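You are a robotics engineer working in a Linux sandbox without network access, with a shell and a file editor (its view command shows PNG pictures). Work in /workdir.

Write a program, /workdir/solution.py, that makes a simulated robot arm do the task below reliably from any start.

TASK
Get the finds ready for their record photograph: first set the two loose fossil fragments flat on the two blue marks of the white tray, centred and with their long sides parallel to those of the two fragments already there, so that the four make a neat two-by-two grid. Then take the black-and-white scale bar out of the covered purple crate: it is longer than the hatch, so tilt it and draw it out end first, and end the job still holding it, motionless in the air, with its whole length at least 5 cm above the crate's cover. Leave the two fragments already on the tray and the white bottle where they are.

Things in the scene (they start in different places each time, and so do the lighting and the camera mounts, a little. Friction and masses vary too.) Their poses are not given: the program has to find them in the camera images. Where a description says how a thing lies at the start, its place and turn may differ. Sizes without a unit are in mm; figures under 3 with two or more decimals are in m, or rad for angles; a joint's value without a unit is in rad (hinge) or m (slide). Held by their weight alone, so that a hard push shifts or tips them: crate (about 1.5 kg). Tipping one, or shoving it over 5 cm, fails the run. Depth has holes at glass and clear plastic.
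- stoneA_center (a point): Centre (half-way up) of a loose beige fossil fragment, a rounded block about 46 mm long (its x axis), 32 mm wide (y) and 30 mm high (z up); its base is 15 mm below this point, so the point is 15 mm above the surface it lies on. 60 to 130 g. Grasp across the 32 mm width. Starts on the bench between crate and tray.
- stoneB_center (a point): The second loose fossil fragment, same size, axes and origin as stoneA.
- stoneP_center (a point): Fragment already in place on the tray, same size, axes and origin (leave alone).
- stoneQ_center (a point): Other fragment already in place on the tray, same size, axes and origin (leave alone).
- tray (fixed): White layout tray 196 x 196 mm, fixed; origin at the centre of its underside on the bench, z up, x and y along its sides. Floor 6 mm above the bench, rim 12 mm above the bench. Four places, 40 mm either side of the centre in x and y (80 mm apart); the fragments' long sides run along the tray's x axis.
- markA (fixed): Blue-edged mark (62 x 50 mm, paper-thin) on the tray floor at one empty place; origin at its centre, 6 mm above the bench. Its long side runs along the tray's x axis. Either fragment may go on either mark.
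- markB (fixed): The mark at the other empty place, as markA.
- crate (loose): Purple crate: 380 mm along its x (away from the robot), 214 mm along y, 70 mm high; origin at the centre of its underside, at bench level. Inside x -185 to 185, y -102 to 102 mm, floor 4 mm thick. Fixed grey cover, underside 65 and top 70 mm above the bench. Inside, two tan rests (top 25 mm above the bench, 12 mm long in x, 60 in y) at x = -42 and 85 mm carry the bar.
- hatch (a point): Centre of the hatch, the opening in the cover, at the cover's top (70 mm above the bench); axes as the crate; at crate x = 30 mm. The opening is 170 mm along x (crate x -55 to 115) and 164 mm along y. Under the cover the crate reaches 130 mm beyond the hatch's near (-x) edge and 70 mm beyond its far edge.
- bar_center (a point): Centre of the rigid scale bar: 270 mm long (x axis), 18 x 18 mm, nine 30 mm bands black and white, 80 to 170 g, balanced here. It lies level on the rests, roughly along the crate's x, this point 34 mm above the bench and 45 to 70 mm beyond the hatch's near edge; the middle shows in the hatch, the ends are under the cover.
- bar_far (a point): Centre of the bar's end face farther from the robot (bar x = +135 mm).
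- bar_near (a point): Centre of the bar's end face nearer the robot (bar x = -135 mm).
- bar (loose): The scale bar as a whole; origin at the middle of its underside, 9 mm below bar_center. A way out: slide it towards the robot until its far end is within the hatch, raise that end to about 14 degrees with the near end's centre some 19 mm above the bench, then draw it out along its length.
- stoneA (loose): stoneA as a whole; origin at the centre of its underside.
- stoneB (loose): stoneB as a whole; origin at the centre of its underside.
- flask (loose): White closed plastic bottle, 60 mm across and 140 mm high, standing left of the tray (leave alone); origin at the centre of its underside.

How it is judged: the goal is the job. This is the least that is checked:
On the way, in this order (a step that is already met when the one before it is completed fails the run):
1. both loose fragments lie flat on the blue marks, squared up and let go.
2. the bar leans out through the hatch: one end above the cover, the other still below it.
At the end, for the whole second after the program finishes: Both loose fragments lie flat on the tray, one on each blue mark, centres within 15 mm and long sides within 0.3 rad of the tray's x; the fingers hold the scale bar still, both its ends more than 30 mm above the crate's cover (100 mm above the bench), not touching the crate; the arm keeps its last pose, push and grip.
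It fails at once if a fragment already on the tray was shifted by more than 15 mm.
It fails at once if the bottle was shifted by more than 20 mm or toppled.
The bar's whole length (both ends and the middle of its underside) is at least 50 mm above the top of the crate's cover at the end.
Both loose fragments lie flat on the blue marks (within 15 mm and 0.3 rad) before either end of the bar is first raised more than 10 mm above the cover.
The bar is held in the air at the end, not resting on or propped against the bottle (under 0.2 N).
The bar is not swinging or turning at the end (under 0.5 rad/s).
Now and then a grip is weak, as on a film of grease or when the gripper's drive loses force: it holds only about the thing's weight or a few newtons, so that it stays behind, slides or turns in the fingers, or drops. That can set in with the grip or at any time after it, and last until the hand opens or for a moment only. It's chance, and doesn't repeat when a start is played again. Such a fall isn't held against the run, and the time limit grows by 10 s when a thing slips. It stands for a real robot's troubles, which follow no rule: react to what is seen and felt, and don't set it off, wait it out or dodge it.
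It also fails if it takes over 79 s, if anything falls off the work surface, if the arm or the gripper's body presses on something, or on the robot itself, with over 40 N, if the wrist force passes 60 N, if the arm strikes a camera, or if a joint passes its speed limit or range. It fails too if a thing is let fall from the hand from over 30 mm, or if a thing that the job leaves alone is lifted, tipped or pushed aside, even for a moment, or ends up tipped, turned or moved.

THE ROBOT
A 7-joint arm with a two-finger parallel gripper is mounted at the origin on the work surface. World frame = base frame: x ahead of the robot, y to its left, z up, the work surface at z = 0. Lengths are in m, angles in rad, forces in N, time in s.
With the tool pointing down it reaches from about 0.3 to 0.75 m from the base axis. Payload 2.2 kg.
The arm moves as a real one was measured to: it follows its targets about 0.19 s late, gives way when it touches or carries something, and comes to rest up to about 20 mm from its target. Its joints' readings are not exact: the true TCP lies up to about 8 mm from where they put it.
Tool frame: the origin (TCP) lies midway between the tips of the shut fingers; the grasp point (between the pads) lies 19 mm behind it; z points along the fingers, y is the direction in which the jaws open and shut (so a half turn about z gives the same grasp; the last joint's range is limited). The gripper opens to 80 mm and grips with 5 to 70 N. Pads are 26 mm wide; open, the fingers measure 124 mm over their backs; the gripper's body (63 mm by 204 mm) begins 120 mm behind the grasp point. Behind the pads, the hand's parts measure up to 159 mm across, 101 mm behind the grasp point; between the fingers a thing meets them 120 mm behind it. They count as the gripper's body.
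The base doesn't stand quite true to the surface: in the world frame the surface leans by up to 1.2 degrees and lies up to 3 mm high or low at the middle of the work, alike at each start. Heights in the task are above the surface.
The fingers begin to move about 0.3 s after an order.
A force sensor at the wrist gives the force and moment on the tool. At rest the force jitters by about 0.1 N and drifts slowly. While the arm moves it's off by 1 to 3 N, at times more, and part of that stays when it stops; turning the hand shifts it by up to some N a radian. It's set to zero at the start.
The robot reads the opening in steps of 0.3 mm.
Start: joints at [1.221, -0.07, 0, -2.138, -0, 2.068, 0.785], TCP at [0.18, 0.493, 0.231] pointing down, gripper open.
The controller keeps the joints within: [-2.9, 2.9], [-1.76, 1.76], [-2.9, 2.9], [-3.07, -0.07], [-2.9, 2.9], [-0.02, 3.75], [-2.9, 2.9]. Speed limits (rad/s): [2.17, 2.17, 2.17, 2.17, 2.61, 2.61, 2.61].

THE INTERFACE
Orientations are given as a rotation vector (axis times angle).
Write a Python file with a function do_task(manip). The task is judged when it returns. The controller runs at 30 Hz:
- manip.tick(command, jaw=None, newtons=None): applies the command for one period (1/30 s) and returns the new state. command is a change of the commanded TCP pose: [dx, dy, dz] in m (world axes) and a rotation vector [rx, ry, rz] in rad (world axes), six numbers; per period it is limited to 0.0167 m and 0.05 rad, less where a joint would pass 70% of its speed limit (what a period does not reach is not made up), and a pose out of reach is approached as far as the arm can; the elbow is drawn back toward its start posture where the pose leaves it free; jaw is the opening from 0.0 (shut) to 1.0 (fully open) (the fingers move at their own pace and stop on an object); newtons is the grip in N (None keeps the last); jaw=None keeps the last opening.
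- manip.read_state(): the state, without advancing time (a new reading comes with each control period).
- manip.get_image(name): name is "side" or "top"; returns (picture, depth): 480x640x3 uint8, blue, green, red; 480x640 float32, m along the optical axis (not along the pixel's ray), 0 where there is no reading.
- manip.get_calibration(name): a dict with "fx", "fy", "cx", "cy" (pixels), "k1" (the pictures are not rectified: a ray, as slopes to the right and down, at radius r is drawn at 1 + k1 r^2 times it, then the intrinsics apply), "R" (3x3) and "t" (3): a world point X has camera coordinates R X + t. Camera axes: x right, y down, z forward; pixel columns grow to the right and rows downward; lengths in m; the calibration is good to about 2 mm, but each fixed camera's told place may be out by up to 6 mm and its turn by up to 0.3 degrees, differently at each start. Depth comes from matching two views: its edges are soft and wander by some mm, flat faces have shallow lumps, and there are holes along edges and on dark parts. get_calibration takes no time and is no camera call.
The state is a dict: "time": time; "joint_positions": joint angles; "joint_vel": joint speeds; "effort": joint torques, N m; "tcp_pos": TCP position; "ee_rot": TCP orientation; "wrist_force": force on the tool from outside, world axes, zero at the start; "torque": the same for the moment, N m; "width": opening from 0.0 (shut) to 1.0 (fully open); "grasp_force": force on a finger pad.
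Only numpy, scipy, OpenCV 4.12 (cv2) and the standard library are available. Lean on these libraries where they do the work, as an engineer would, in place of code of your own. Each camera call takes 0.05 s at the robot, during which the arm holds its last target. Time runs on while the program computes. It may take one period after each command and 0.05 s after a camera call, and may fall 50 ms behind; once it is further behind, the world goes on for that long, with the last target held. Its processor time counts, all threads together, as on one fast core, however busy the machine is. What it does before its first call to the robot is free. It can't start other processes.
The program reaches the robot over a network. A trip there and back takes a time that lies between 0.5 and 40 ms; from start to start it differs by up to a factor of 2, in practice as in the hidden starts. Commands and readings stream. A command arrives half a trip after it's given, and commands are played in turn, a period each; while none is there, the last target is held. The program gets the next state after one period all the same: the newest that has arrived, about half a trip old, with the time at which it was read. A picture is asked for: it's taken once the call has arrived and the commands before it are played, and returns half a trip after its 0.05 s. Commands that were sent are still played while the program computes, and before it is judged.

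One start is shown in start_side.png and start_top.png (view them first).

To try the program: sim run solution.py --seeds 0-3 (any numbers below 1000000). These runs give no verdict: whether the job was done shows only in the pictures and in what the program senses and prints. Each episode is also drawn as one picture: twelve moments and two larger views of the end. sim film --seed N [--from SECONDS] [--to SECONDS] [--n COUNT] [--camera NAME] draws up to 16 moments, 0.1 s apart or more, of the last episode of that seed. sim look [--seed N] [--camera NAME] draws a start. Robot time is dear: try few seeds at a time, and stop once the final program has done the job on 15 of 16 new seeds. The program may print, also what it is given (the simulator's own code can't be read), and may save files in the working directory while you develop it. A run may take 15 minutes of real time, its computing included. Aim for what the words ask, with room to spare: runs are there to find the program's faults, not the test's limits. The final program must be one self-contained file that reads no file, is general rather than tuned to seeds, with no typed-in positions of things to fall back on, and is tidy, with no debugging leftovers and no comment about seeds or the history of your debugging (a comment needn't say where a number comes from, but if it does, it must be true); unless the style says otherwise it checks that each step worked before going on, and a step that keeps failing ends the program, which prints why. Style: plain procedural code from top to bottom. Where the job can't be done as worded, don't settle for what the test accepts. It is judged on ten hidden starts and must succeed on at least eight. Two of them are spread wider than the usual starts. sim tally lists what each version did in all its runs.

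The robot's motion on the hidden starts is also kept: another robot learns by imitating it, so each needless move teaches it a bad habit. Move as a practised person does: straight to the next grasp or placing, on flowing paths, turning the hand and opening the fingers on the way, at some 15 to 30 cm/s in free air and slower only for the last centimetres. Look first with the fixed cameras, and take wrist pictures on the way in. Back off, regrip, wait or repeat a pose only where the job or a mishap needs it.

View /workdir/start_side.png

View /workdir/start_top.png

```bash
cd /workdir; ls -la; sim --help; sim run --help; sim look --help; sim film --help; sim tally; python3 -V; nproc
```

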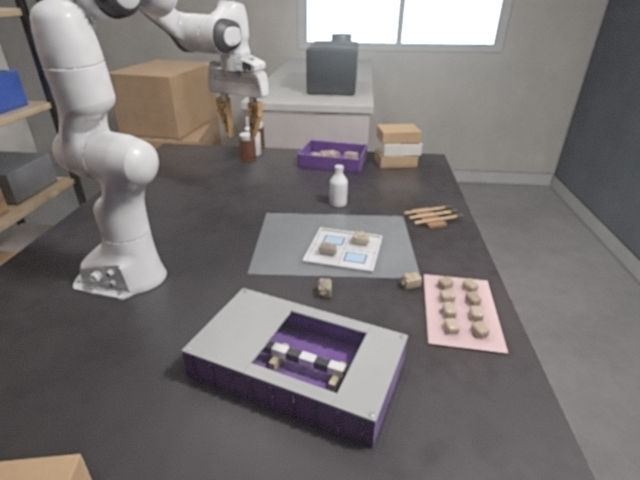

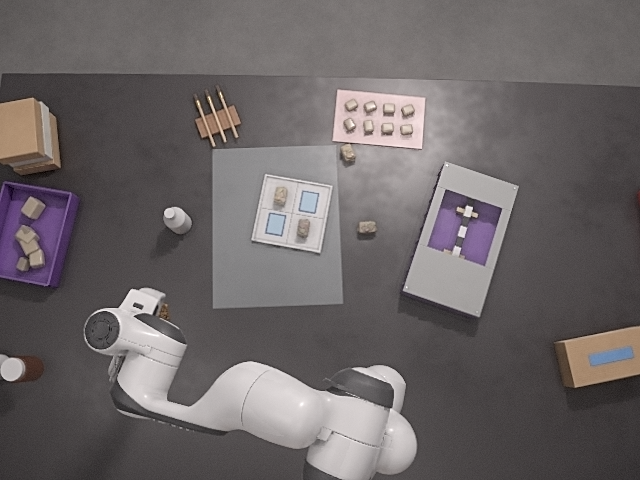

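```text
total 768
drwxr-xr-x  3 agent agent   4096 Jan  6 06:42 .
drwxr-xr-x 23 root  root    4096 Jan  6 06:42 ..
drwxr-xr-x  2 agent agent   4096 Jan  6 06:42 pics
-rw-r--r--  1 agent agent 366846 Jan  1  1970 start_side.png
-rw-r--r--  1 agent agent 404010 Jan  1  1970 start_top.png
usage: sim [-h] {run,look,film,tally} ...

positional arguments:
  {run,look,film,tally}

options:
  -h, --help            show this help message and exit
usage: sim run [-h] [--seeds SEEDS] [--film] program

positional arguments:
  program

options:
  -h, --help     show this help message and exit
  --seeds SEEDS
  --film
usage: sim look [-h] [--seed SEED] [--camera CAMERA]

options:
  -h, --help       show this help message and exit
  --seed SEED
  --camera CAMERA
usage: sim film [-h] [--seed SEED] [--from START] [--to STOP] [--n N]
                [--camera CAMERA]

options:
  -h, --help       show this help message and exit
  --seed SEED
  --from START
  --to STOP
  --n N
  --camera CAMERA
no runs yet
Python 3.13.15
4
```

```bash
cd /workdir; mkdir -p dev data; cat > dev/cap.py <<'E'
import numpy as np, pickle, time, os
def do_task(manip):
    d={'state':manip.read_state()}
    for n in ('top','side'):
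        d[n]=[manip.get_image(n) for _ in range(3)]
        d[n+'_cal']=manip.get_calibration(n)
    i=len([f for f in os.listdir('/workdir/data') if f.startswith('cap')])
    pickle.dump(d,open('/workdir/data/cap%d_%d.pkl'%(i,int(abs(d['top_cal']['t'][0])*1e6)),'wb'))
    print(d['state'],d['top_cal'],d['side_cal'])
E
time sim run dev/cap.py --seeds 0-1; ls data pics; sim look --seed 2; sim look --seed 3 --camera top
```

```text
seed 0: ran (1.84 s)
  peaks (forces smoothed over 0.04 s; joint_speed as a share of its limit): {'wrist_N': 0.08, 'joint_speed': 0.0}
  printed:
    {'time': 0.0, 'joint_positions': array([ 1.22099801e+00, -6.60947205e-02,  3.32676596e-06, -2.13853374e+00,
           -2.19721326e-07,  2.06801398e+00,  7.85003009e-01]), 'joint_vel': array([-0.00239466, -0.0015193 , -0.00230242, -0.00121137,  0.00097913,
            0.00292333,  0.00029909]), 'effort': array([ 2.80601538e-02, -2.82205321e+01,  9.13176958e-03,  2.31772562e+01,
            5.66105962e-01,  2.54707496e+00,  5.99308498e-02]), 'tcp_pos': array([0.17972382, 0.49266892, 0.22875528]), 'ee_rot': array([ 2.57201838,  1.79954403, -0.00569027]), 'wrist_force': array([0., 0., 0.]), 'torque': array([-0.00210303, -0.00136032, -0.00316329]), 'grasp_force': 0.0, 'width': 1.0017391304347827} {'fx': 616.4328022111453, 'fy': 616.4328022111453, 'cx': 322.88614173693867, 'cy': 235.26145477561224, 'k1': -0.07713276832002514, 'R': array([[-0.01927026, -0.99977364,  0.00901807],
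           [-0.9763331 ,  0.0168736 , -0.215613  ],
           [ 0.21541203, -0.01295955, -0.97643725]]), 't': array([0.09786017, 0.4882297 , 1.63175388])} {'fx': 431.68627196011306, 'fy': 431.68627196011306, 'cx': 316.82879102698894, 'cy': 245.02990343407575, 'k1': 0.0217624100724244, 'R': array([[ 0.99804877,  0.06210549,  0.00644648],
           [ 0.0369188 , -0.5037058 , -0.86308601],
           [-0.05035525,  0.86163993, -0.50501582]]), 't': array([-0.49394519,  0.08695867,  1.11947143])}
seed 1: ran (1.84 s)
  peaks (forces smoothed over 0.04 s; joint_speed as a share of its limit): {'wrist_N': 0.08, 'joint_speed': 0.0}
  printed:
    {'time': 0.0, 'joint_positions': array([ 1.22099997e+00, -6.60929269e-02,  5.97469322e-07, -2.13853569e+00,
            3.33124593e-07,  2.06801916e+00,  7.84999141e-01]), 'joint_vel': array([-0.00203166, -0.00059739,  0.00243373,  0.00093617,  0.00129074,
            0.00103903,  0.00101029]), 'effort': array([ 3.23958753e-02, -2.81882702e+01,  2.46412344e-02,  2.32156603e+01,
            5.94844441e-01,  2.55946579e+00,  5.94257154e-02]), 'tcp_pos': array([0.17972427, 0.4926694 , 0.22875389]), 'ee_rot': array([ 2.57201696,  1.79954847, -0.00568904]), 'wrist_force': array([0., 0., 0.]), 'torque': array([ 0.00312156, -0.00714199,  0.00211303]), 'grasp_force': 0.0, 'width': 1.0017391304347827} {'fx': 616.4328022111453, 'fy': 616.4328022111453, 'cx': 322.88614173693867, 'cy': 235.26145477561224, 'k1': -0.07713276832002514, 'R': array([[-0.03333095, -0.99944312,  0.00157819],
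           [-0.97484298,  0.03216227, -0.22056007],
           [ 0.22038649, -0.00888996, -0.97537212]]), 't': array([0.12242869, 0.48198521, 1.65325775])} {'fx': 431.68627196011306, 'fy': 431.68627196011306, 'cx': 316.82879102698894, 'cy': 245.02990343407575, 'k1': 0.0217624100724244, 'R': array([[ 9.98686254e-01,  4.40694574e-02, -2.61466735e-02],
           [ 4.51048916e-04, -5.17796858e-01, -8.55503484e-01],
           [-5.12402397e-02,  8.54367776e-01, -5.17136482e-01]]), 't': array([-0.48922408,  0.10915254,  1.11625353])}
2 run
data:
cap0_122428.pkl
cap1_97860.pkl

pics:
picture: /workdir/pics/look_1.png
picture: /workdir/pics/look_2.png

real	0m3.348s
user	0m0.022s
sys	0m0.004s
```

```bash
cd /workdir; sed -i 's/    print(d.*//' dev/cap.py; sim run dev/cap.py --seeds 2-11 | tail -3; ls data pics; cat > dev/view.py <<'E'
import pickle,glob,cv2,numpy as np
fs=sorted(glob.glob('data/cap*.pkl'))
ims=[pickle.load(open(f,'rb'))['top'][0][0] for f in fs]
cv2.imwrite('pics/tops.png',np.vstack([np.hstack([i[40:400] for i in ims[k:k+3]]) for k in range(0,12,3)]))
E
python3 dev/view.py
```

View /workdir/pics/tops.png

```text
seed 11: ran (1.77 s)
  peaks (forces smoothed over 0.04 s; joint_speed as a share of its limit): {'wrist_N': 0.08, 'joint_speed': 0.0}
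10 run
data:
cap0_122428.pkl
cap10_74543.pkl
cap11_91346.pkl
cap1_97860.pkl
cap2_79248.pkl
cap3_122043.pkl
cap4_75331.pkl
cap5_127762.pkl
cap6_71690.pkl
cap7_109815.pkl
cap8_74189.pkl
cap9_114804.pkl

pics:
look_1.png
look_2.png
```

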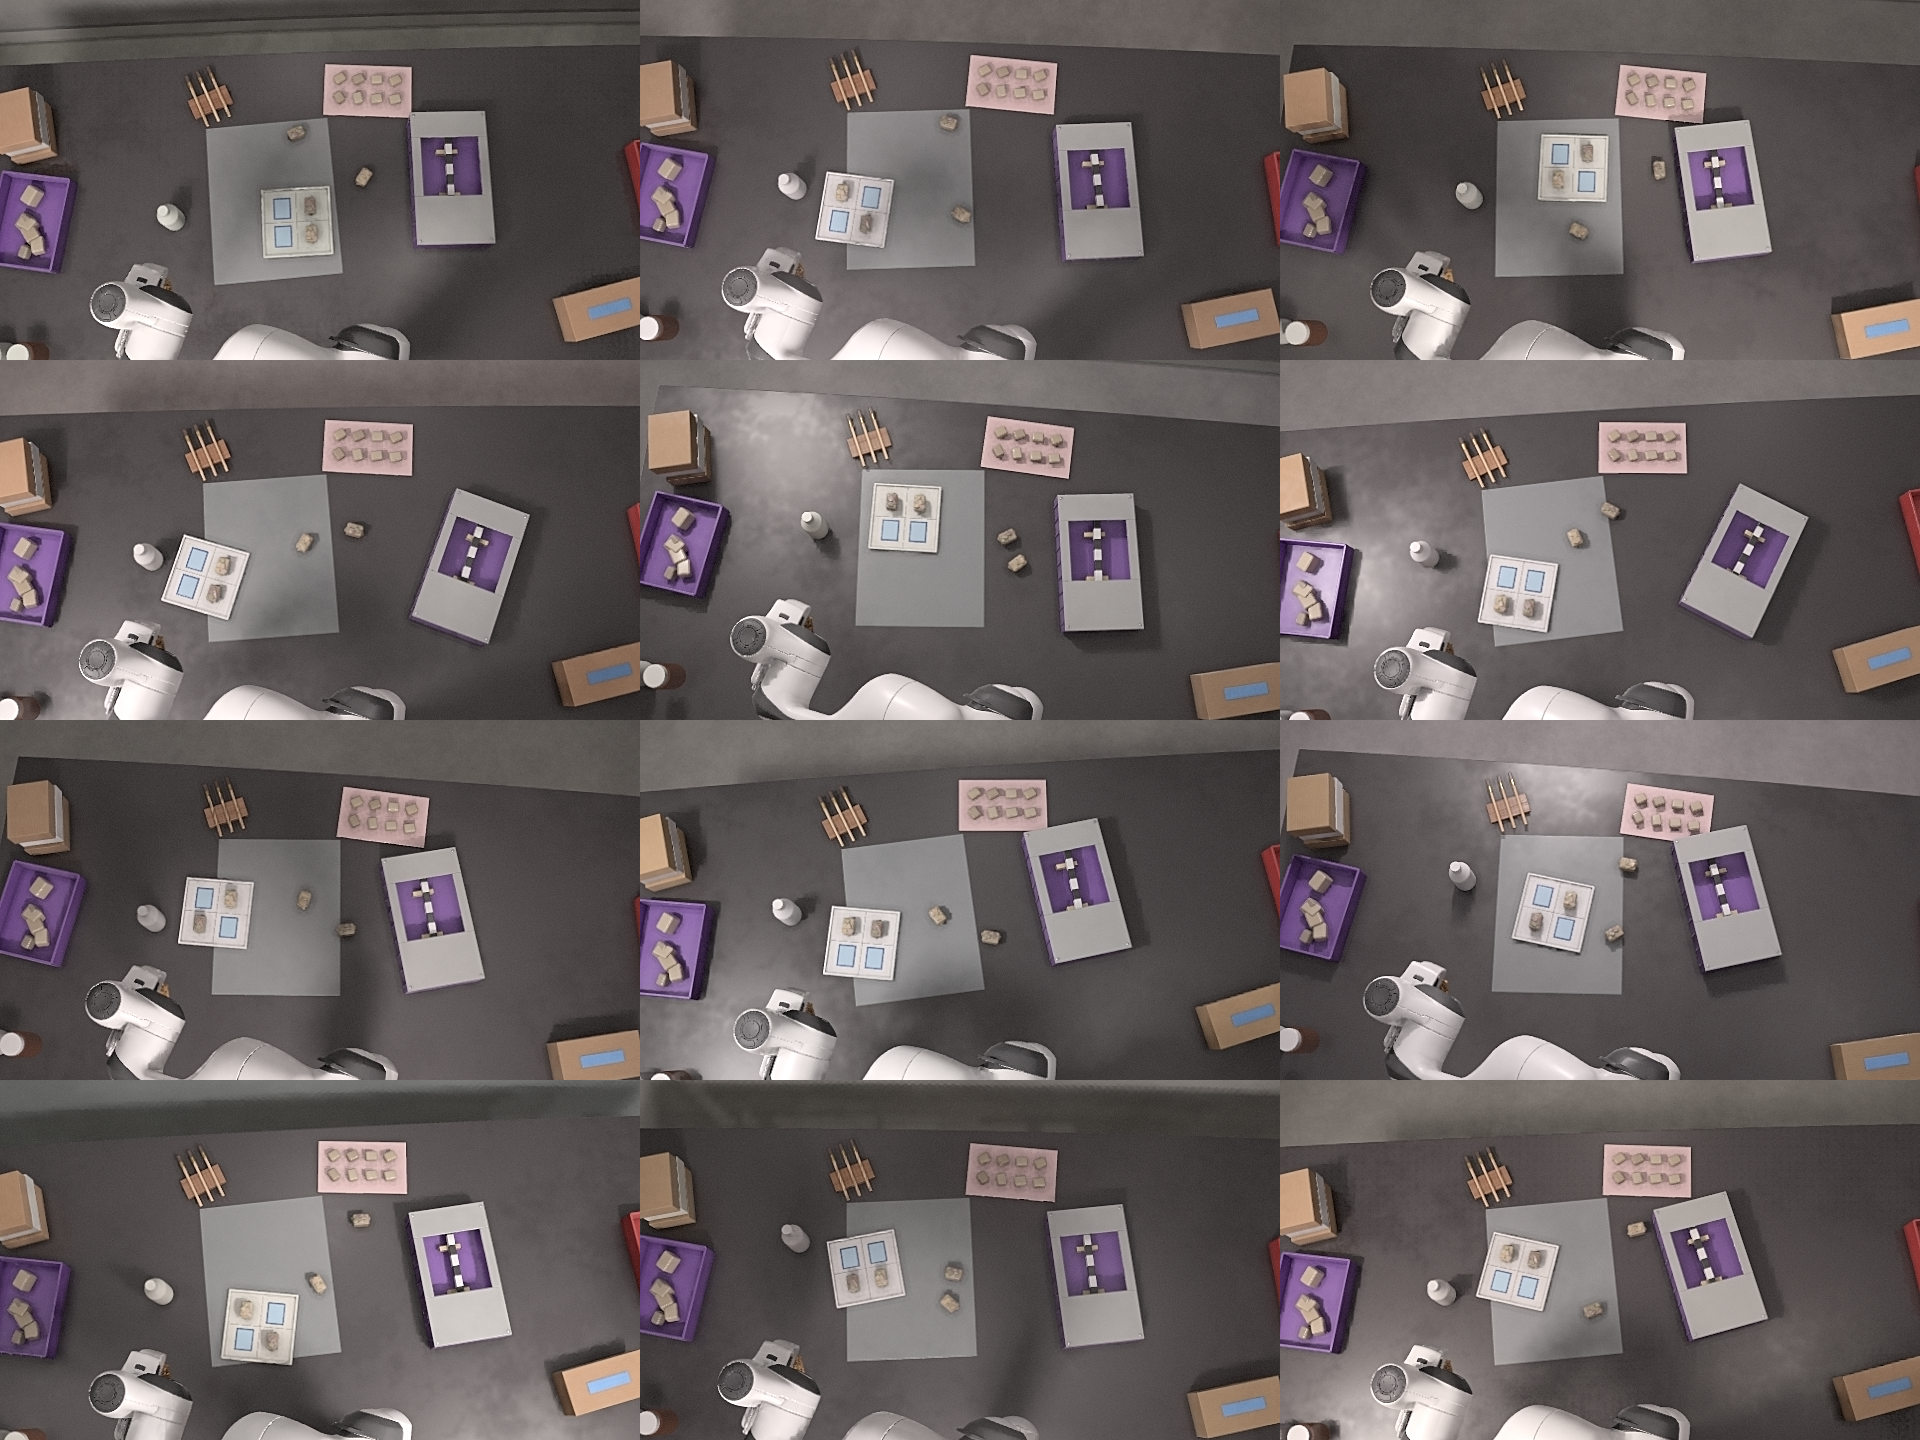

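```bash
cd /workdir; cat > dev/geo.py <<'E'
import pickle,glob,cv2,numpy as np
def rays(c):
    u,v=np.meshgrid(np.arange(640.),np.arange(480.))
    x=(u-c['cx'])/c['fx'];y=(v-c['cy'])/c['fy']
    a,b=x.copy(),y.copy()
    for _ in range(6):
        s=1+c['k1']*(a*a+b*b);a=x/s;b=y/s
    return np.dstack([a,b,np.ones_like(a)])
def cloud(c,d):
    return (rays(c)*d[...,None]-c['t'])@c['R']
def proj(c,P):
    q=P@c['R'].T+c['t'];a=q[...,0]/q[...,2];b=q[...,1]/q[...,2];s=1+c['k1']*(a*a+b*b)
    return np.stack([a*s*c['fx']+c['cx'],b*s*c['fy']+c['cy']],-1)
fs=sorted(glob.glob('/workdir/data/cap*.pkl'))
def load(i): return pickle.load(open(fs[i],'rb'))
E
cat > dev/v2.py <<'E'
from geo import *
rows=[]
for i in (0,4):
  d=load(i);row=[]
  for n in('top','side'):
    c=d[n+'_cal'];im,dp=d[n][0];P=cloud(c,dp)
    print(n,'cam',-c['t']@c['R'])
    m=(dp>0)&(P[...,0]>.25)&(P[...,0]<.8)&(abs(P[...,1])<.5)&(abs(P[...,2])<.02)
    for it in range(5):
        A=np.c_[P[m][:,:2],np.ones(m.sum())];k=np.linalg.lstsq(A,P[m][:,2],rcond=None)[0]
        h=P[...,2]-P[...,0]*k[0]-P[...,1]*k[1]-k[2];m&=abs(h)<2.5*h[m].std()
    print(k,h[m].std(),'temporal',np.std((d[n][0][1]-d[n][1][1])[m&(d[n][1][1]>0)]))
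    v=cv2.applyColorMap(np.clip((h+.01)/.09*255,0,255).astype(np.uint8),cv2.COLORMAP_TURBO);v[dp==0]=0
    sl=(slice(70,330),slice(150,540)) if n=='top' else (slice(180,440),slice(150,540))
    rows.append(np.hstack([cv2.resize(x[sl],None,fx=2.4,fy=2.4,interpolation=cv2.INTER_NEAREST) for x in(im,v)]))
cv2.imwrite('/workdir/pics/h.png',np.vstack(rows[:2]));cv2.imwrite('/workdir/pics/h2.png',np.vstack(rows[2:]))
E
cd dev; python3 v2.py
```

View /workdir/pics/h.png

```text
top cam [0.1095849  0.12155618 1.71865499]
[-0.00098457 -0.00555621 -0.00356006] 0.005093530782146879 temporal 0.0063979058
side cam [ 0.54572923 -0.87561236  0.65784422]
[-0.00281006 -0.01265369 -0.00311339] 0.0018714601623818178 temporal 0.0031006387
top cam [0.13405278 0.12178318 1.72483795]
[ 0.00032024 -0.01375789 -0.00028181] 0.005166066469146425 temporal 0.00638723
side cam [ 0.5256895  -0.86624215  0.64404319]
[-0.00095983 -0.01696319 -0.00643288] 0.0017808208200606494 temporal 0.003035695
```

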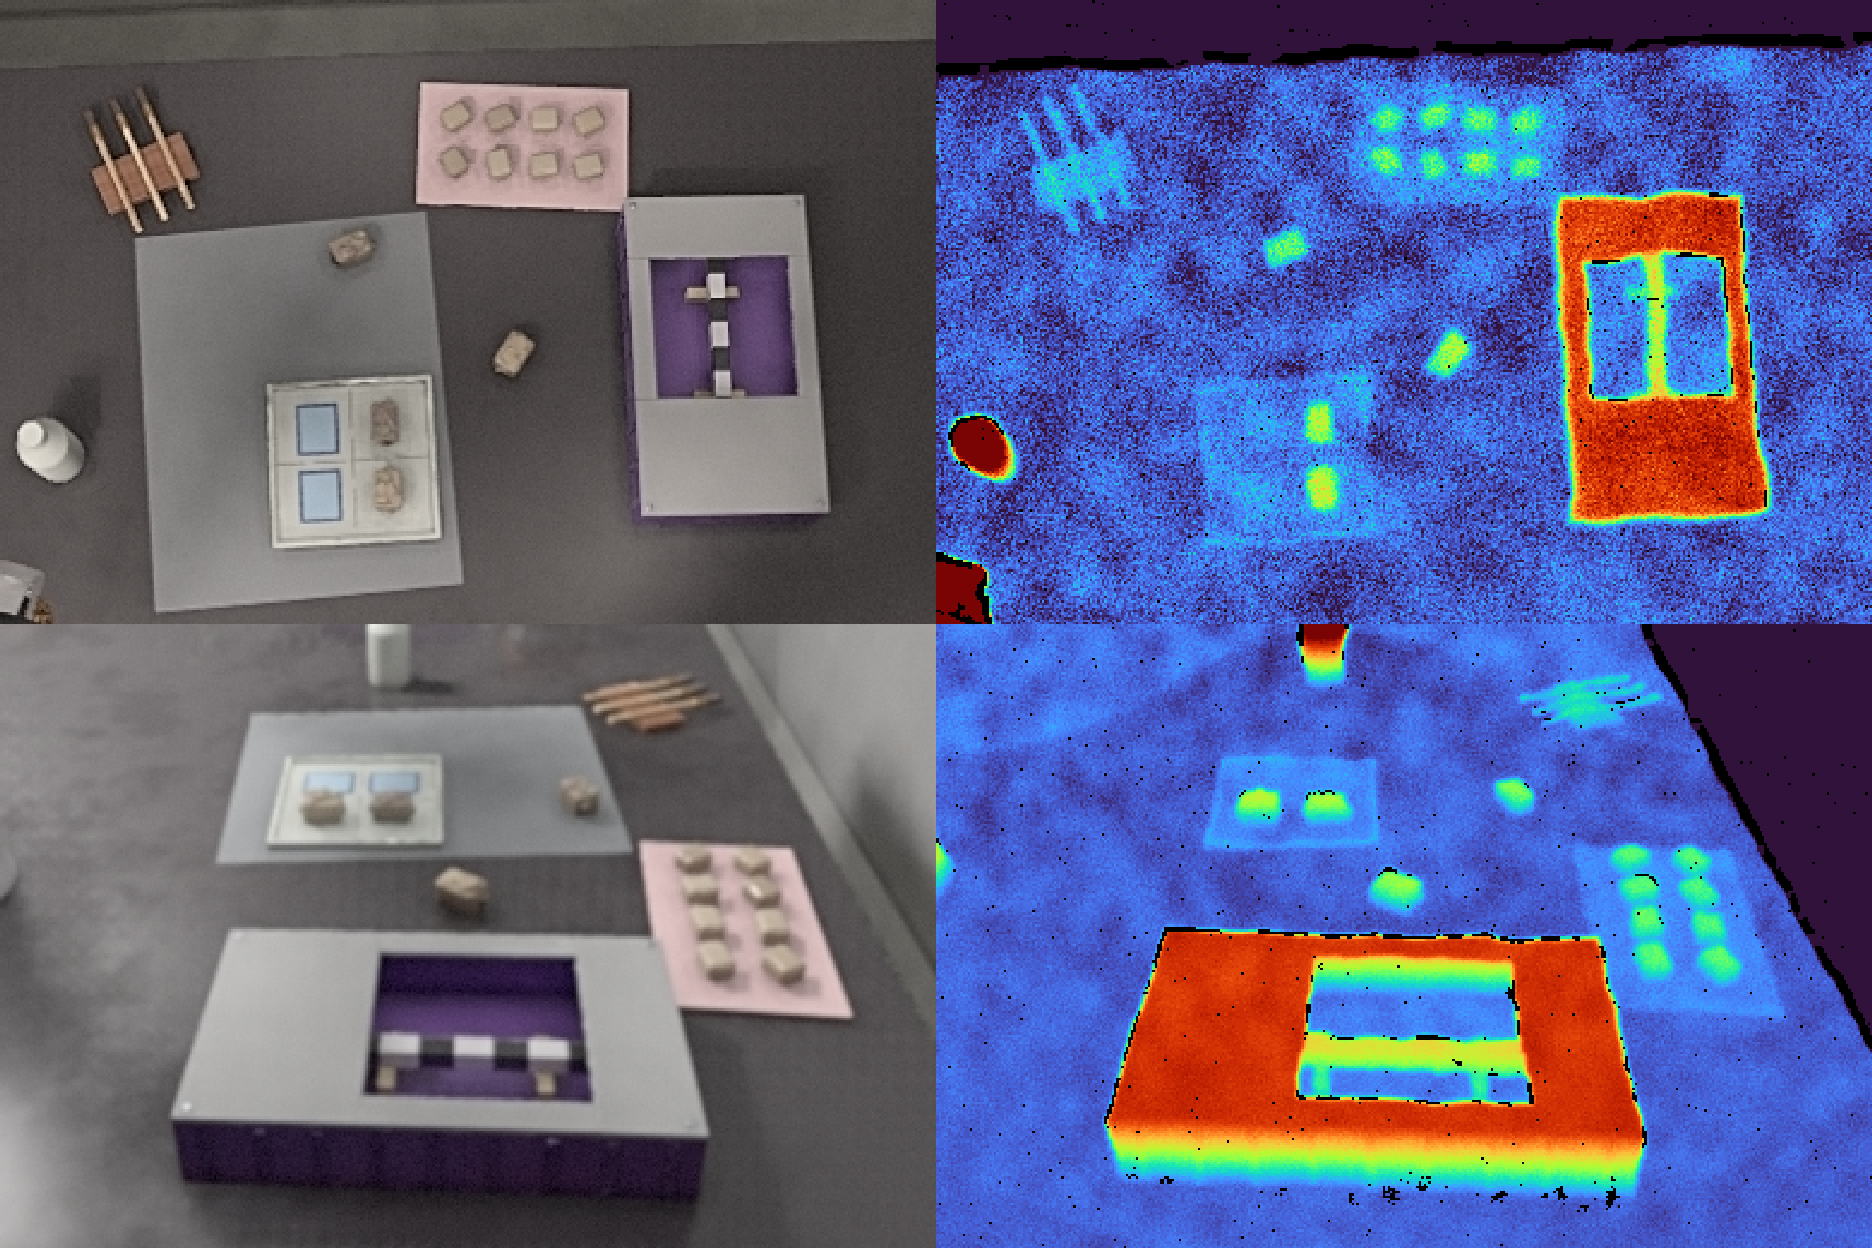

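```bash
cd /workdir; cat > dev/probe.py <<'E'
import numpy as np, pickle
from scipy.spatial.transform import Rotation as Rot
def down(yaw): return Rot.from_euler('z',yaw)*Rot.from_euler('x',np.pi)
def do_task(m):
    s=m.read_state(); log=[]; pics=[]
    c={'p':s['tcp_pos'].copy(),'r':Rot.from_rotvec(s['ee_rot'])}
    def tick(p,r,jaw=None):
        s=m.tick(np.r_[p-c['p'],(r*c['r'].inv()).as_rotvec()],jaw); c['p']=p.copy();c['r']=r
        log.append((p.copy(),r.as_rotvec(),s)); return s
    def go(p,yaw,T,hold=25,jaw=None):
        p0,r0=c['p'].copy(),c['r'];dr=(down(yaw)*r0.inv()).as_rotvec();n=int(T*30)
        for i in range(1,n+1):
            u=i/n;u=u**3*(10-15*u+6*u*u)
            tick(p0+(np.array(p)-p0)*u,Rot.from_rotvec(dr*u)*r0,jaw)
        for i in range(hold): tick(c['p'],c['r'])
    def pic():
        a=m.read_state();si=m.get_image('side');b=m.read_state();to=m.get_image('top')
        pics.append(dict(state=b,before=a,side=si,top=to))
    pic()
    go([.45,.05,.22],0,2.5);pic()
    go([.45,.05,.08],0,1.2);pic()
    go([.45,.05,.08],.8,1.2,jaw=.7);pic()
    go([.45,.05,.08],1.57,1.2);pic()
    go([.62,.0,.08],-.8,2.2);pic()
    go([.62,.005,.08],-.8,.3)
    go([.62,.010,.08],-.8,.3)
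    go([.62,.0,.08],-.8,.3)
    go([.615,.0,.08],-.8,.3)
    go([.61,.0,.08],-.8,.3)
    go([.61,.0,.075],-.8,.3)
    go([.61,.0,.085],-.8,.3)
    go([.5,.2,.08],0,1.5,jaw=.4);pic()
    go([.5,-.1,.14],0,1.5,jaw=.6,hold=0)
    go([.5,-.3,.12],0,1.2);pic()
    go([.5,-.3,.3],0,1.2);pic()
    go([.5,-.3,.3],1.57,1.5,jaw=0);pic()
    pickle.dump(dict(log=log,pics=pics,cal={n:m.get_calibration(n) for n in('top','side')}),open('/workdir/data/probe.pkl','wb'))
E
sim run dev/probe.py --seeds 1; cd dev; python3 -c "import matplotlib" ; cat > v3.py <<'E'
from geo import *
from scipy.spatial.transform import Rotation as Rot
np.set_printoptions(precision=1,suppress=True,linewidth=200)
d=pickle.load(open('../data/probe.pkl','rb'))
t=[]
for p in d['pics']:
    c=d['cal']['side'];s=p['state'];uv=proj(c,s['tcp_pos']);print(p['before']['time'],s['time'])
    im=cv2.copyMakeBorder(p['side'][0],100,100,100,100,0);u,v=uv.astype(int)+100
    x=cv2.resize(im[v-95:v+25,u-50:u+50],None,fx=4.5,fy=4.5,interpolation=cv2.INTER_CUBIC)
    cv2.circle(x,(int((uv[0]%1+50.5)*4.5),int((uv[1]%1+95.5)*4.5)),3,(0,0,255),-1);t.append(x)
cv2.imwrite('../pics/f.png',np.vstack([np.hstack(t[2:6]),np.hstack(t[6:10])]))
for i,(p,r,s) in enumerate(d['log']):
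    if i%6==0: print(i,round(s['time'],2),p*1e3,(s['tcp_pos']-p)*1e3,np.degrees((Rot.from_rotvec(s['ee_rot'])*Rot.from_rotvec(r).inv()).as_rotvec()),s['wrist_force'],round(s['width']*80,1))
E
python3 v3.py
```

View /workdir/pics/f.png

```text
seed 1: ran (33.87 s, 0.1 s of it while the program computed)
  peaks (forces smoothed over 0.04 s; joint_speed as a share of its limit): {'wrist_N': 1.49, 'joint_speed': 0.57}
seed 1 drawn, picture: /workdir/pics/film_13_1.png
1 run
0.0 0.075
3.5 3.5917
5.7167 5.8083
7.9333 8.0333
10.15 10.2417
13.3667 13.4667
23.825 23.9167
27.5417 27.6333
29.7583 29.8583
32.275 32.3667
0 0.2 [179.7 492.7 228.8] [-0.  0.  0.] [0. 0. 0.] [-0. -0. -0.] 80.1
6 0.4 [181.6 489.6 228.7] [-1.9  3.1  0.1] [-0.   0.   0.5] [ 0.1  0.  -0. ] 80.1
12 0.6 [190.4 475.2 228.4] [-9.9 16.8 -0. ] [-0.   0.   2.7] [-0.2  0.3  0.2] 80.1
18 0.8 [208.7 445.3 227.8] [-20.3  38.4  -3.2] [-0.5  0.3  6.1] [-0.8  0.4  0.1] 80.1
24 1.0 [236.4 399.8 226.9] [-29.5  58.9  -4.7] [-0.9  0.8  9. ] [-0.5  0.4  1.1] 80.1
30 1.2 [271.8 341.8 225.8] [-35.9  73.8  -2.8] [-0.9  1.2 11.3] [-0.4  0.8 -0.7] 80.1
36 1.4 [311.5 276.9 224.5] [-38.3  80.4  -1. ] [-0.9  1.3 12.7] [ 0.8  1.3 -0.7] 80.1
42 1.6 [351.5 211.3 223.2] [-38.2  78.5  -0.3] [-0.6  1.3 13. ] [-1.5  2.9 -1.7] 80.1
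48 1.8 [387.8 151.8 222. ] [-36.6  69.5   0.1] [-0.3  1.3 12.1] [-1.5  1.4  1.9] 80.1
54 2.0 [417.1 103.9 221.1] [-33.1  55.7  -0. ] [ 0.2  1.1 10.2] [ 0.1  0.2 -0.8] 80.1
60 2.2 [437.   71.3 220.4] [-30.7  39.1  -0.5] [1.  0.7 7.6] [ 0.6  0.6 -1.6] 80.1
66 2.4 [447.2  54.5 220.1] [-22.8  21.3  -0.4] [0.9 0.3 4.8] [-0.  -1.3  1.3] 80.1
72 2.6 [450.   50.1 220. ] [-13.1   5.8  -1.3] [0.3 0.2 2.6] [-0.8  0.4  0.3] 80.1
78 2.8 [450.  50. 220.] [-8.  -2.5 -2.6] [-0.1  0.3  1.5] [-0.7 -0.1  0.3] 80.1
84 3.0 [450.  50. 220.] [-7.4 -2.5 -2.5] [-0.3  0.3  1.3] [-1.2  0.1  0.1] 80.1
90 3.2 [450.  50. 220.] [-7.5 -1.9 -2.1] [-0.4  0.3  1. ] [-0.5  0.3 -0. ] 80.1
96 3.4 [450.  50. 220.] [-7.5 -2.  -1.9] [-0.4  0.3  0.8] [-0.8  0.2  0.3] 80.1
102 3.78 [450.   50.  219.3] [-7.5 -2.1 -1.3] [-0.5  0.3  0.4] [-0.6  0.5 -0.2] 80.1
108 3.98 [450.   50.  205.5] [-7.2 -2.  12.3] [-0.5  0.3  0.3] [-1.   0.6  0.1] 80.1
114 4.18 [450.   50.  171.5] [-3.6 -1.5 39.7] [-0.6  0.  -0. ] [-0.8 -0.1  1.3] 80.1
120 4.38 [450.   50.  128.5] [-1.4 -0.7 53.6] [-0.6 -0.1 -0.4] [-0.5  0.8  1.9] 80.1
126 4.58 [450.   50.   94.5] [-2.4 -0.2 43.8] [-0.7  0.1 -0.7] [-0.2 -0.7  0.9] 80.1
132 4.78 [450.   50.   80.7] [-3.8 -0.6 19.5] [-0.9  0.4 -0.7] [-0.6 -0.5 -1. ] 80.1
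138 4.98 [450.  50.  80.] [-3.7 -1.3  1.2] [-1.   0.6 -0.7] [-1.1 -0.6  0.1] 80.1
144 5.18 [450.  50.  80.] [-3.1 -1.4 -1. ] [-1.   0.6 -0.8] [-0.7  0.4  0.6] 80.1
150 5.38 [450.  50.  80.] [-2.9 -1.4 -1. ] [-1.   0.5 -0.8] [-0.7  0.4  0.5] 80.1
156 5.58 [450.  50.  80.] [-2.8 -1.4 -0.9] [-1.   0.5 -0.8] [-0.8  0.5  0.5] 80.1
162 5.97 [450.  50.  80.] [-2.8 -1.4 -0.9] [-1.   0.5 -0.8] [-1.   0.5  0.4] 80.1
168 6.17 [450.  50.  80.] [-2.8 -1.4 -0.9] [-1.   0.5 -4.1] [-0.9  0.1  0.3] 80.1
174 6.37 [450.  50.  80.] [-2.8 -1.3 -0.9] [ -1.    0.4 -11.2] [-1.   0.2 -0.5] 71.6
180 6.57 [450.  50.  80.] [-2.8 -1.3 -0.8] [ -1.    0.4 -16.2] [-1.   0.5  0.2] 56.7
186 6.77 [450.  50.  80.] [-2.8 -1.5 -0.9] [ -0.9   0.5 -15.3] [-0.6 -0.4  0.5] 56.1
192 6.97 [450.  50.  80.] [-2.8 -1.5 -0.8] [-0.7  0.5 -9. ] [-1.   0.5  0.8] 56.1
198 7.17 [450.  50.  80.] [-2.8 -1.4 -0.8] [-0.7  0.6 -2.8] [-0.6  0.6 -0.2] 56.1
204 7.37 [450.  50.  80.] [-2.8 -1.1 -0.8] [-0.7  0.6 -1.1] [-0.6 -0.2  0.5] 56.1
210 7.57 [450.  50.  80.] [-2.8 -0.9 -0.8] [-0.7  0.6 -0.9] [-0.6  0.   0.1] 56.1
216 7.77 [450.  50.  80.] [-2.8 -1.  -0.8] [-0.7  0.6 -0.8] [-0.4 -0.   0.4] 56.1
222 8.15 [450.  50.  80.] [-2.8 -1.1 -0.8] [-0.7  0.6 -0.8] [-0.3 -0.   0.4] 56.1
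228 8.35 [450.  50.  80.] [-2.8 -1.1 -0.8] [-0.7  0.5 -3.1] [-0.4 -0.1  0.3] 56.1
234 8.55 [450.  50.  80.] [-2.8 -1.  -0.8] [-0.8  0.5 -9.7] [-0.4  0.4  0.2] 56.1
240 8.75 [450.  50.  80.] [-2.8 -1.  -0.8] [ -0.7   0.5 -15.2] [0.4 0.1 0.1] 56.1
246 8.95 [450.  50.  80.] [-2.8 -0.9 -0.8] [ -0.7   0.5 -15.3] [-0.5  0.3 -0.5] 56.1
252 9.15 [450.  50.  80.] [-2.8 -0.8 -0.8] [-0.6  0.5 -9.9] [0.3 0.2 0.8] 56.1
258 9.35 [450.  50.  80.] [-2.8 -0.9 -0.8] [-0.5  0.6 -3.4] [-0.1 -0.   0.3] 56.1
264 9.55 [450.  50.  80.] [-2.8 -0.9 -0.8] [-0.5  0.6 -1.3] [0.4 0.6 0.3] 56.1
270 9.75 [450.  50.  80.] [-2.9 -0.6 -0.8] [-0.5  0.6 -0.9] [0.3 0.4 0.6] 56.1
276 9.95 [450.  50.  80.] [-2.9 -0.6 -0.8] [-0.5  0.6 -0.8] [0.  0.4 0.3] 56.1
282 10.15 [450.  50.  80.] [-2.8 -0.7 -0.8] [-0.5  0.6 -0.8] [0.2 0.4 0.3] 56.1
288 10.53 [451.1  49.7  80. ] [-3.9 -0.4 -0.8] [-0.5  0.6  0.1] [0.3 0.3 0.2] 56.1
294 10.73 [457.6  47.8  80. ] [-10.4   1.1  -0.8] [-0.4  0.6  5. ] [0.2 0.3 0.1] 56.1
300 10.93 [471.9  43.6  80. ] [-22.9   2.3  -0.1] [-0.1  0.5 13. ] [0.  0.6 0.7] 56.1
306 11.13 [493.6  37.2  80. ] [-32.8   4.6   2. ] [-0.1  0.  20.3] [-0.5  0.6 -0.3] 56.1
312 11.33 [520.6  29.2  80. ] [-38.4   8.    2.8] [-0.3 -0.6 26.5] [-0.5  2.   0.3] 56.1
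318 11.53 [549.4  20.8  80. ] [-39.3  10.5   2.4] [-0.6 -1.3 32.7] [-0.5 -1.3  0. ] 56.1
324 11.73 [576.4  12.8  80. ] [-37.7   9.3   1.9] [-0.8 -1.3 37. ] [-0.1 -1.   0.3] 56.1
330 11.93 [598.1   6.4  80. ] [-31.9   5.7   1.4] [-0.8 -1.3 37.1] [ 0.3 -0.4  1.5] 56.1
336 12.13 [612.4   2.2  80. ] [-23.2   1.3   0.3] [-0.8 -1.2 31.9] [-0.2  0.3 -0.7] 56.1
342 12.33 [618.9   0.3  80. ] [-13.3  -1.4  -1. ] [-0.8 -1.  25. ] [ 0.4 -0.7 -0.1] 56.1
348 12.53 [620.   0.  80.] [-5.5 -2.6 -2. ] [-0.8 -1.  19.6] [-0.9  0.1  0.6] 56.1
354 12.73 [620.   0.  80.] [-2.6 -2.6 -2.4] [-0.8 -0.9 17.7] [-1.1  0.1  0.6] 56.1
360 12.93 [620.   0.  80.] [-2.3 -2.5 -2.2] [-0.8 -0.9 17.3] [-0.8  0.6  0.2] 56.1
366 13.13 [620.   0.  80.] [-2.2 -2.3 -2.2] [-0.8 -0.9 17.2] [-0.9  0.3  0.5] 56.1
372 13.33 [620.   0.  80.] [-2.3 -1.  -2.4] [-0.7 -0.9 17.1] [-0.7  0.6  0.2] 56.1
378 13.72 [620.   3.  80.] [-2.2 -3.4 -2.6] [-0.5 -1.  17. ] [-0.8  0.4  0.1] 56.1
384 13.93 [620.   5.  80.] [-2.1 -2.7 -2.6] [-0.3 -1.  16.9] [-1.   0.4 -0.2] 56.1
390 14.12 [620.   5.  80.] [-2.1  1.7 -2.8] [-0.1 -1.  16.9] [-0.8  0.6  0.1] 56.1
396 14.32 [620.   5.  80.] [-2.1  2.1 -2.9] [ 0.  -1.  16.9] [-1.   0.5  0.2] 56.1
402 14.53 [620.   5.  80.] [-2.   1.6 -2.9] [ 0.  -1.  16.8] [-1.2  0.5 -0.1] 56.1
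408 14.72 [620.    5.1  80. ] [-2.   1.7 -3. ] [ 0.  -1.  16.8] [-1.   0.5 -0. ] 56.1
414 14.93 [620.    9.6  80. ] [-2.  -2.6 -3. ] [ 0.1 -1.  16.8] [-1.1  0.2  0.1] 56.1
420 15.12 [620.  10.  80.] [-2.   0.2 -3. ] [ 0.1 -1.  16.8] [-1.1 -0.   0.3] 56.1
426 15.32 [620.  10.  80.] [-2.   2.6 -3.1] [ 0.1 -1.  16.9] [-0.8  0.5 -0.2] 56.1
432 15.53 [620.  10.  80.] [-2.   2.  -3.1] [ 0.1 -1.  16.8] [-1.   0.4 -0.1] 56.1
438 15.72 [620.  10.  80.] [-1.9  1.7 -3.1] [ 0.1 -1.  16.8] [-0.9  0.1 -0.2] 56.1
444 15.93 [620.    7.9  80. ] [-1.9  3.9 -3.2] [ 0.1 -1.  16.8] [-1.1  0.4 -0.4] 56.1
450 16.12 [620.   0.  80.] [-1.9 10.4 -3.2] [ 0.  -1.  16.7] [-1.2  0.4 -0.4] 56.1
456 16.32 [620.   0.  80.] [-1.8  2.6 -3.2] [-0.1 -1.  16.2] [-0.6  0.4  0.2] 56.1
462 16.52 [620.   0.  80.] [-1.9  0.8 -3.2] [-0.1 -1.  16.1] [-1.   0.2 -0.1] 56.1
468 16.73 [620.   0.  80.] [-1.9  2.1 -3.2] [-0.  -1.  16.2] [-1.2  0.6  0.3] 56.1
474 16.93 [620.   0.  80.] [-1.9  2.2 -3.3] [-0.  -1.  16.3] [-1.   0.3  0.2] 56.1
480 17.12 [617.   0.  80.] [ 1.2  2.  -3.3] [-0.  -1.  16.3] [-1.1  0.4  0.3] 56.1
486 17.32 [615.   0.  80.] [ 3.1  1.9 -3.3] [-0.  -1.  16.3] [-1.2  0.3  0.1] 56.1
492 17.52 [615.   0.  80.] [ 3.1  1.9 -3.3] [-0.  -1.  16.4] [-0.9  0.3  0.3] 56.1
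498 17.73 [615.   0.  80.] [ 3.1  1.9 -3.4] [-0.  -0.9 16.4] [-1.1  0.6  0.2] 56.1
504 17.93 [615.   0.  80.] [ 3.1  1.9 -3.4] [-0.  -0.9 16.4] [-1.1  0.5  0.2] 56.1
510 18.12 [614.9   0.   80. ] [ 3.1  1.9 -3.4] [ 0.  -0.9 16.4] [-1.   0.4  0.2] 56.1
516 18.32 [610.4   0.   80. ] [ 7.7  1.9 -3.4] [ 0.  -0.9 16.5] [-1.1  0.4  0.3] 56.1
522 18.52 [610.   0.  80.] [ 7.5  1.8 -3.9] [ 0.  -0.9 16.5] [-1.3  0.5  0.5] 56.1
528 18.73 [610.   0.  80.] [ 6.7  1.8 -4.6] [ 0.  -0.8 16.5] [-0.8  0.1  0. ] 56.1
534 18.93 [610.   0.  80.] [ 6.6  1.8 -4.6] [ 0.  -0.8 16.5] [-0.7  0.2  0.1] 56.1
540 19.12 [610.   0.  80.] [ 6.6  1.8 -4.6] [ 0.  -0.8 16.5] [-0.9  0.  -0.1] 56.1
546 19.32 [610.   0.  79.] [ 6.6  1.8 -3.6] [ 0.  -0.8 16.5] [-0.7  0.1  0. ] 56.1
552 19.52 [610.   0.  75.] [6.2 1.8 0. ] [ 0.1 -0.7 16.6] [-0.7 -0.2  0.1] 56.1
558 19.73 [610.   0.  75.] [ 3.9  1.7 -1.8] [ 0.1 -0.5 16.6] [-1.3  0.3 -0.1] 56.1
564 19.93 [610.   0.  75.] [ 3.4  1.7 -2.2] [ 0.1 -0.4 16.6] [-1.   0.1 -0.3] 56.1
570 20.12 [610.   0.  75.] [ 3.4  1.8 -2.2] [ 0.1 -0.4 16.6] [-1.1  0.1 -0.1] 56.1
576 20.32 [610.   0.  75.] [ 3.4  1.8 -2.2] [ 0.1 -0.4 16.6] [-1.   0.2 -0. ] 56.1
582 20.52 [610.   0.  81.] [ 3.4  1.7 -8.3] [ 0.1 -0.4 16.6] [-0.9  0.2 -0.1] 56.1
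588 20.73 [610.   0.  85.] [  3.5   1.8 -12. ] [ 0.1 -0.5 16.6] [-1.1 -0.2 -0. ] 56.1
594 20.93 [610.   0.  85.] [ 4.7  1.9 -9.3] [ 0.1 -0.7 16.6] [-1.   0.1  0.1] 56.1
600 21.12 [610.   0.  85.] [ 5.   1.9 -8.4] [ 0.1 -0.8 16.6] [-0.8  0.3  0.1] 56.1
606 21.32 [610.   0.  85.] [ 5.   1.9 -8.4] [ 0.1 -0.8 16.6] [-0.7  0.2  0.1] 56.1
612 21.52 [610.   0.  85.] [ 5.   1.9 -8.4] [ 0.1 -0.8 16.6] [-0.8  0.3  0.2] 56.1
618 21.73 [606.8   5.9  84.9] [ 8.2 -3.9 -8.3] [ 0.1 -0.8 15.3] [-0.9 -0.1  0.4] 56.1
624 21.93 [593.6  29.7  84.3] [ 21.2 -23.6  -7.7] [ 0.  -0.8 10.5] [-0.9 -0.9 -0.2] 50.7
630 22.12 [570.8  71.3  83.2] [ 34.9 -44.6  -7.8] [ 0.2 -0.2  4.5] [ 0.6 -0.2 -1.1] 33.5
636 22.32 [543.6 120.7  82. ] [ 39.2 -53.1  -7. ] [0.3 0.7 1.6] [ 0.2 -1.  -0.1] 32.1
642 22.52 [519.6 164.4  80.9] [ 34.9 -44.   -5.7] [0.4 1.  2.5] [-0.6 -0.5  0.7] 32.1
648 22.73 [504.6 191.5  80.2] [ 21.8 -24.2  -5.2] [0.4 1.1 6.4] [-0.1 -1.3  0.8] 32.1
654 22.93 [500.1 199.8  80. ] [ 7.5 -4.  -5.1] [ 0.4  1.  11.3] [-0.7  1.4  0.7] 32.1
660 23.12 [500. 200.  80.] [ 1.   4.5 -5.2] [ 0.4  1.  14. ] [-1.   0.3 -0.5] 32.1
666 23.32 [500. 200.  80.] [ 0.7  4.3 -5.3] [ 0.4  1.  14.5] [-0.7  0.   0.1] 32.1
672 23.52 [500. 200.  80.] [ 1.2  3.3 -5.4] [ 0.3  1.  14.6] [-0.3  0.1  0.1] 32.1
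678 23.73 [500. 200.  80.] [ 1.3  3.  -5.6] [ 0.2  0.9 14.7] [-0.5  0.1 -0. ] 32.1
684 24.11 [500.  199.2  80.2] [ 1.5  3.3 -5.9] [-0.   0.9 14.8] [-0.4  0.2 -0.1] 32.1
690 24.31 [500.  182.6  83.5] [ 1.8 19.  -9.1] [-0.1  0.9 14.8] [-0.2  0.2  0.2] 32.1
696 24.51 [500.  137.   92.6] [  3.4  51.6 -16.7] [-0.4  0.8 15. ] [ 0.6  0.9 -0.6] 43.5
702 24.71 [500.   68.7 106.3] [  7.4  79.6 -23.5] [-0.8  0.5 15.3] [-0.3  3.1 -0.5] 47.8
708 24.91 [500.   -4.8 121. ] [ 13.4  83.1 -24.9] [-1.  -0.2 15.2] [-0.3  0.4 -1.2] 48.1
714 25.11 [500.  -63.4 132.7] [ 13.   62.1 -20.5] [-1.2 -0.4 15. ] [ 0.4 -1.   1.7] 48.1
720 25.31 [500.  -94.2 138.8] [  7.3  30.  -13.9] [-1.2 -0.5 14.9] [-0.4 -1.6  0.9] 48.1
726 25.51 [ 500. -100.  140.] [ 2.1  3.1 -9.1] [-1.2 -0.6 14.9] [-0.5 -0.8 -0.8] 48.1
732 25.71 [ 500.  -107.1  139.3] [ 1.8  4.  -6.8] [-1.2 -0.6 15. ] [0.  0.2 0.1] 48.1
738 25.91 [ 500.  -142.   135.8] [ 1.3 35.7 -3.1] [-1.2 -0.6 15.2] [-0.   1.5 -0.2] 48.1
744 26.11 [ 500. -200.  130.] [-1.3 67.2  4.1] [-1.1 -0.8 15.4] [0.6 1.8 0.2] 48.1
750 26.31 [ 500.  -258.   124.2] [-4.5 69.2  8. ] [-1.1 -1.  15.2] [ 1.2  0.5 -1. ] 48.1
756 26.51 [ 500.  -292.9  120.7] [-6.8 43.   5.5] [-1.2 -0.9 15. ] [-0.9 -0.3 -1. ] 48.1
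762 26.71 [ 500. -300.  120.] [-6.9  9.9 -0. ] [-1.3 -0.6 14.9] [-1.6 -1.3  0.6] 48.1
768 26.91 [ 500. -300.  120.] [-5.1 -2.5 -3.2] [-1.4 -0.3 14.9] [-0.7 -0.6  0.2] 48.1
774 27.11 [ 500. -300.  120.] [-2.5 -0.4 -3.1] [-1.3 -0.3 15.2] [-0.5 -0.3  0.3] 48.1
780 27.31 [ 500. -300.  120.] [-1.6  0.6 -3. ] [-1.1 -0.4 15.2] [-0.5 -0.2 -0.1] 48.1
786 27.51 [ 500. -300.  120.] [-1.5  0.7 -3.2] [-1.  -0.5 15.2] [-0.5 -0.2  0.1] 48.1
792 27.89 [ 500.  -300.   123.9] [-1.1  1.1 -7.2] [-0.9 -0.6 15.2] [-0.5  0.1  0.2] 48.1
798 28.09 [ 500.  -300.   150.7] [ -0.4   1.4 -32.5] [-0.7 -0.6 15.2] [-0.2  0.3 -0.1] 48.1
804 28.29 [ 500.  -300.   200.6] [  3.    0.7 -66.8] [-0.2 -0.5 15.2] [-0.  -0.7 -1.4] 48.1
810 28.49 [ 500.  -300.   254.5] [  6.3   0.8 -74.9] [ 0.2 -0.7 15.5] [ 2.1 -0.1  0.2] 48.1
816 28.69 [ 500.  -300.   290.3] [  6.4   1.5 -50.8] [ 0.2 -1.2 15.8] [-0.4 -0.3  0.5] 48.1
822 28.89 [ 500. -300.  300.] [  5.1   2.5 -17. ] [ 0.2 -1.5 16. ] [-0.4 -0.4  2.3] 48.1
828 29.09 [ 500. -300.  300.] [ 5.1  2.5 -4. ] [ 0.2 -1.6 16. ] [-0.1 -0.1  0.5] 48.1
834 29.29 [ 500. -300.  300.] [ 4.3  2.8 -4.2] [ 0.2 -1.4 16.1] [-0.5 -0.   0.1] 48.1
840 29.49 [ 500. -300.  300.] [ 4.2  2.9 -4.2] [ 0.2 -1.4 16.1] [-0.5  0.1  0.1] 48.1
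846 29.69 [ 500. -300.  300.] [ 4.2  2.9 -4.3] [ 0.2 -1.4 16.1] [-0.4  0.1  0. ] 48.1
852 30.07 [ 500. -300.  300.] [ 4.2  2.8 -4.3] [ 0.3 -1.4 15.6] [-0.4  0.   0.3] 48.1
858 30.27 [ 500. -300.  300.] [ 4.2  2.9 -4.3] [ 0.3 -1.3  9.4] [-0.5 -0.   0.1] 48.1
864 30.48 [ 500. -300.  300.] [ 4.7  3.8 -4.4] [ 0.3 -1.2 -0.9] [ 0.4 -0.1  0.5] 33.2
870 30.68 [ 500. -300.  300.] [ 4.3  3.7 -4.5] [ 0.5 -1.2 -9. ] [-0.1  0.1  0.6] 13.5
876 30.88 [ 500. -300.  300.] [ 3.5  3.5 -4.7] [  0.6  -1.1 -14.2] [-1.1 -0.2 -0.2] 0.6
882 31.07 [ 500. -300.  300.] [ 3.1  4.  -4.9] [  0.7  -1.  -13.5] [ 1.  -0.2 -0.1] 0.6
888 31.27 [ 500. -300.  300.] [ 2.7  4.5 -5.1] [ 0.7 -0.9 -5.6] [1.  0.2 1.2] 0.6
894 31.48 [ 500. -300.  300.] [ 2.4  4.8 -5.2] [ 0.7 -0.9  2.4] [0.5 0.5 0.3] 0.6
900 31.68 [ 500. -300.  300.] [ 2.4  5.1 -5.2] [ 0.6 -0.9  4.9] [ 0.3  0.4 -0.2] 0.6
906 31.88 [ 500. -300.  300.] [ 2.5  5.2 -5.2] [ 0.6 -0.9  5.3] [-0.   0.5  0.2] 0.6
912 32.08 [ 500. -300.  300.] [ 2.5  5.2 -5.2] [ 0.6 -0.9  5.4] [0.  0.5 0.1] 0.6
918 32.27 [ 500. -300.  300.] [ 2.5  5.2 -5.2] [ 0.6 -0.9  5.4] [0.1 0.4 0.2] 0.6
Traceback (most recent call last):
  File "<string>", line 1, in <module>
    import matplotlib
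ModuleNotFoundError: No module named 'matplotlib'
```

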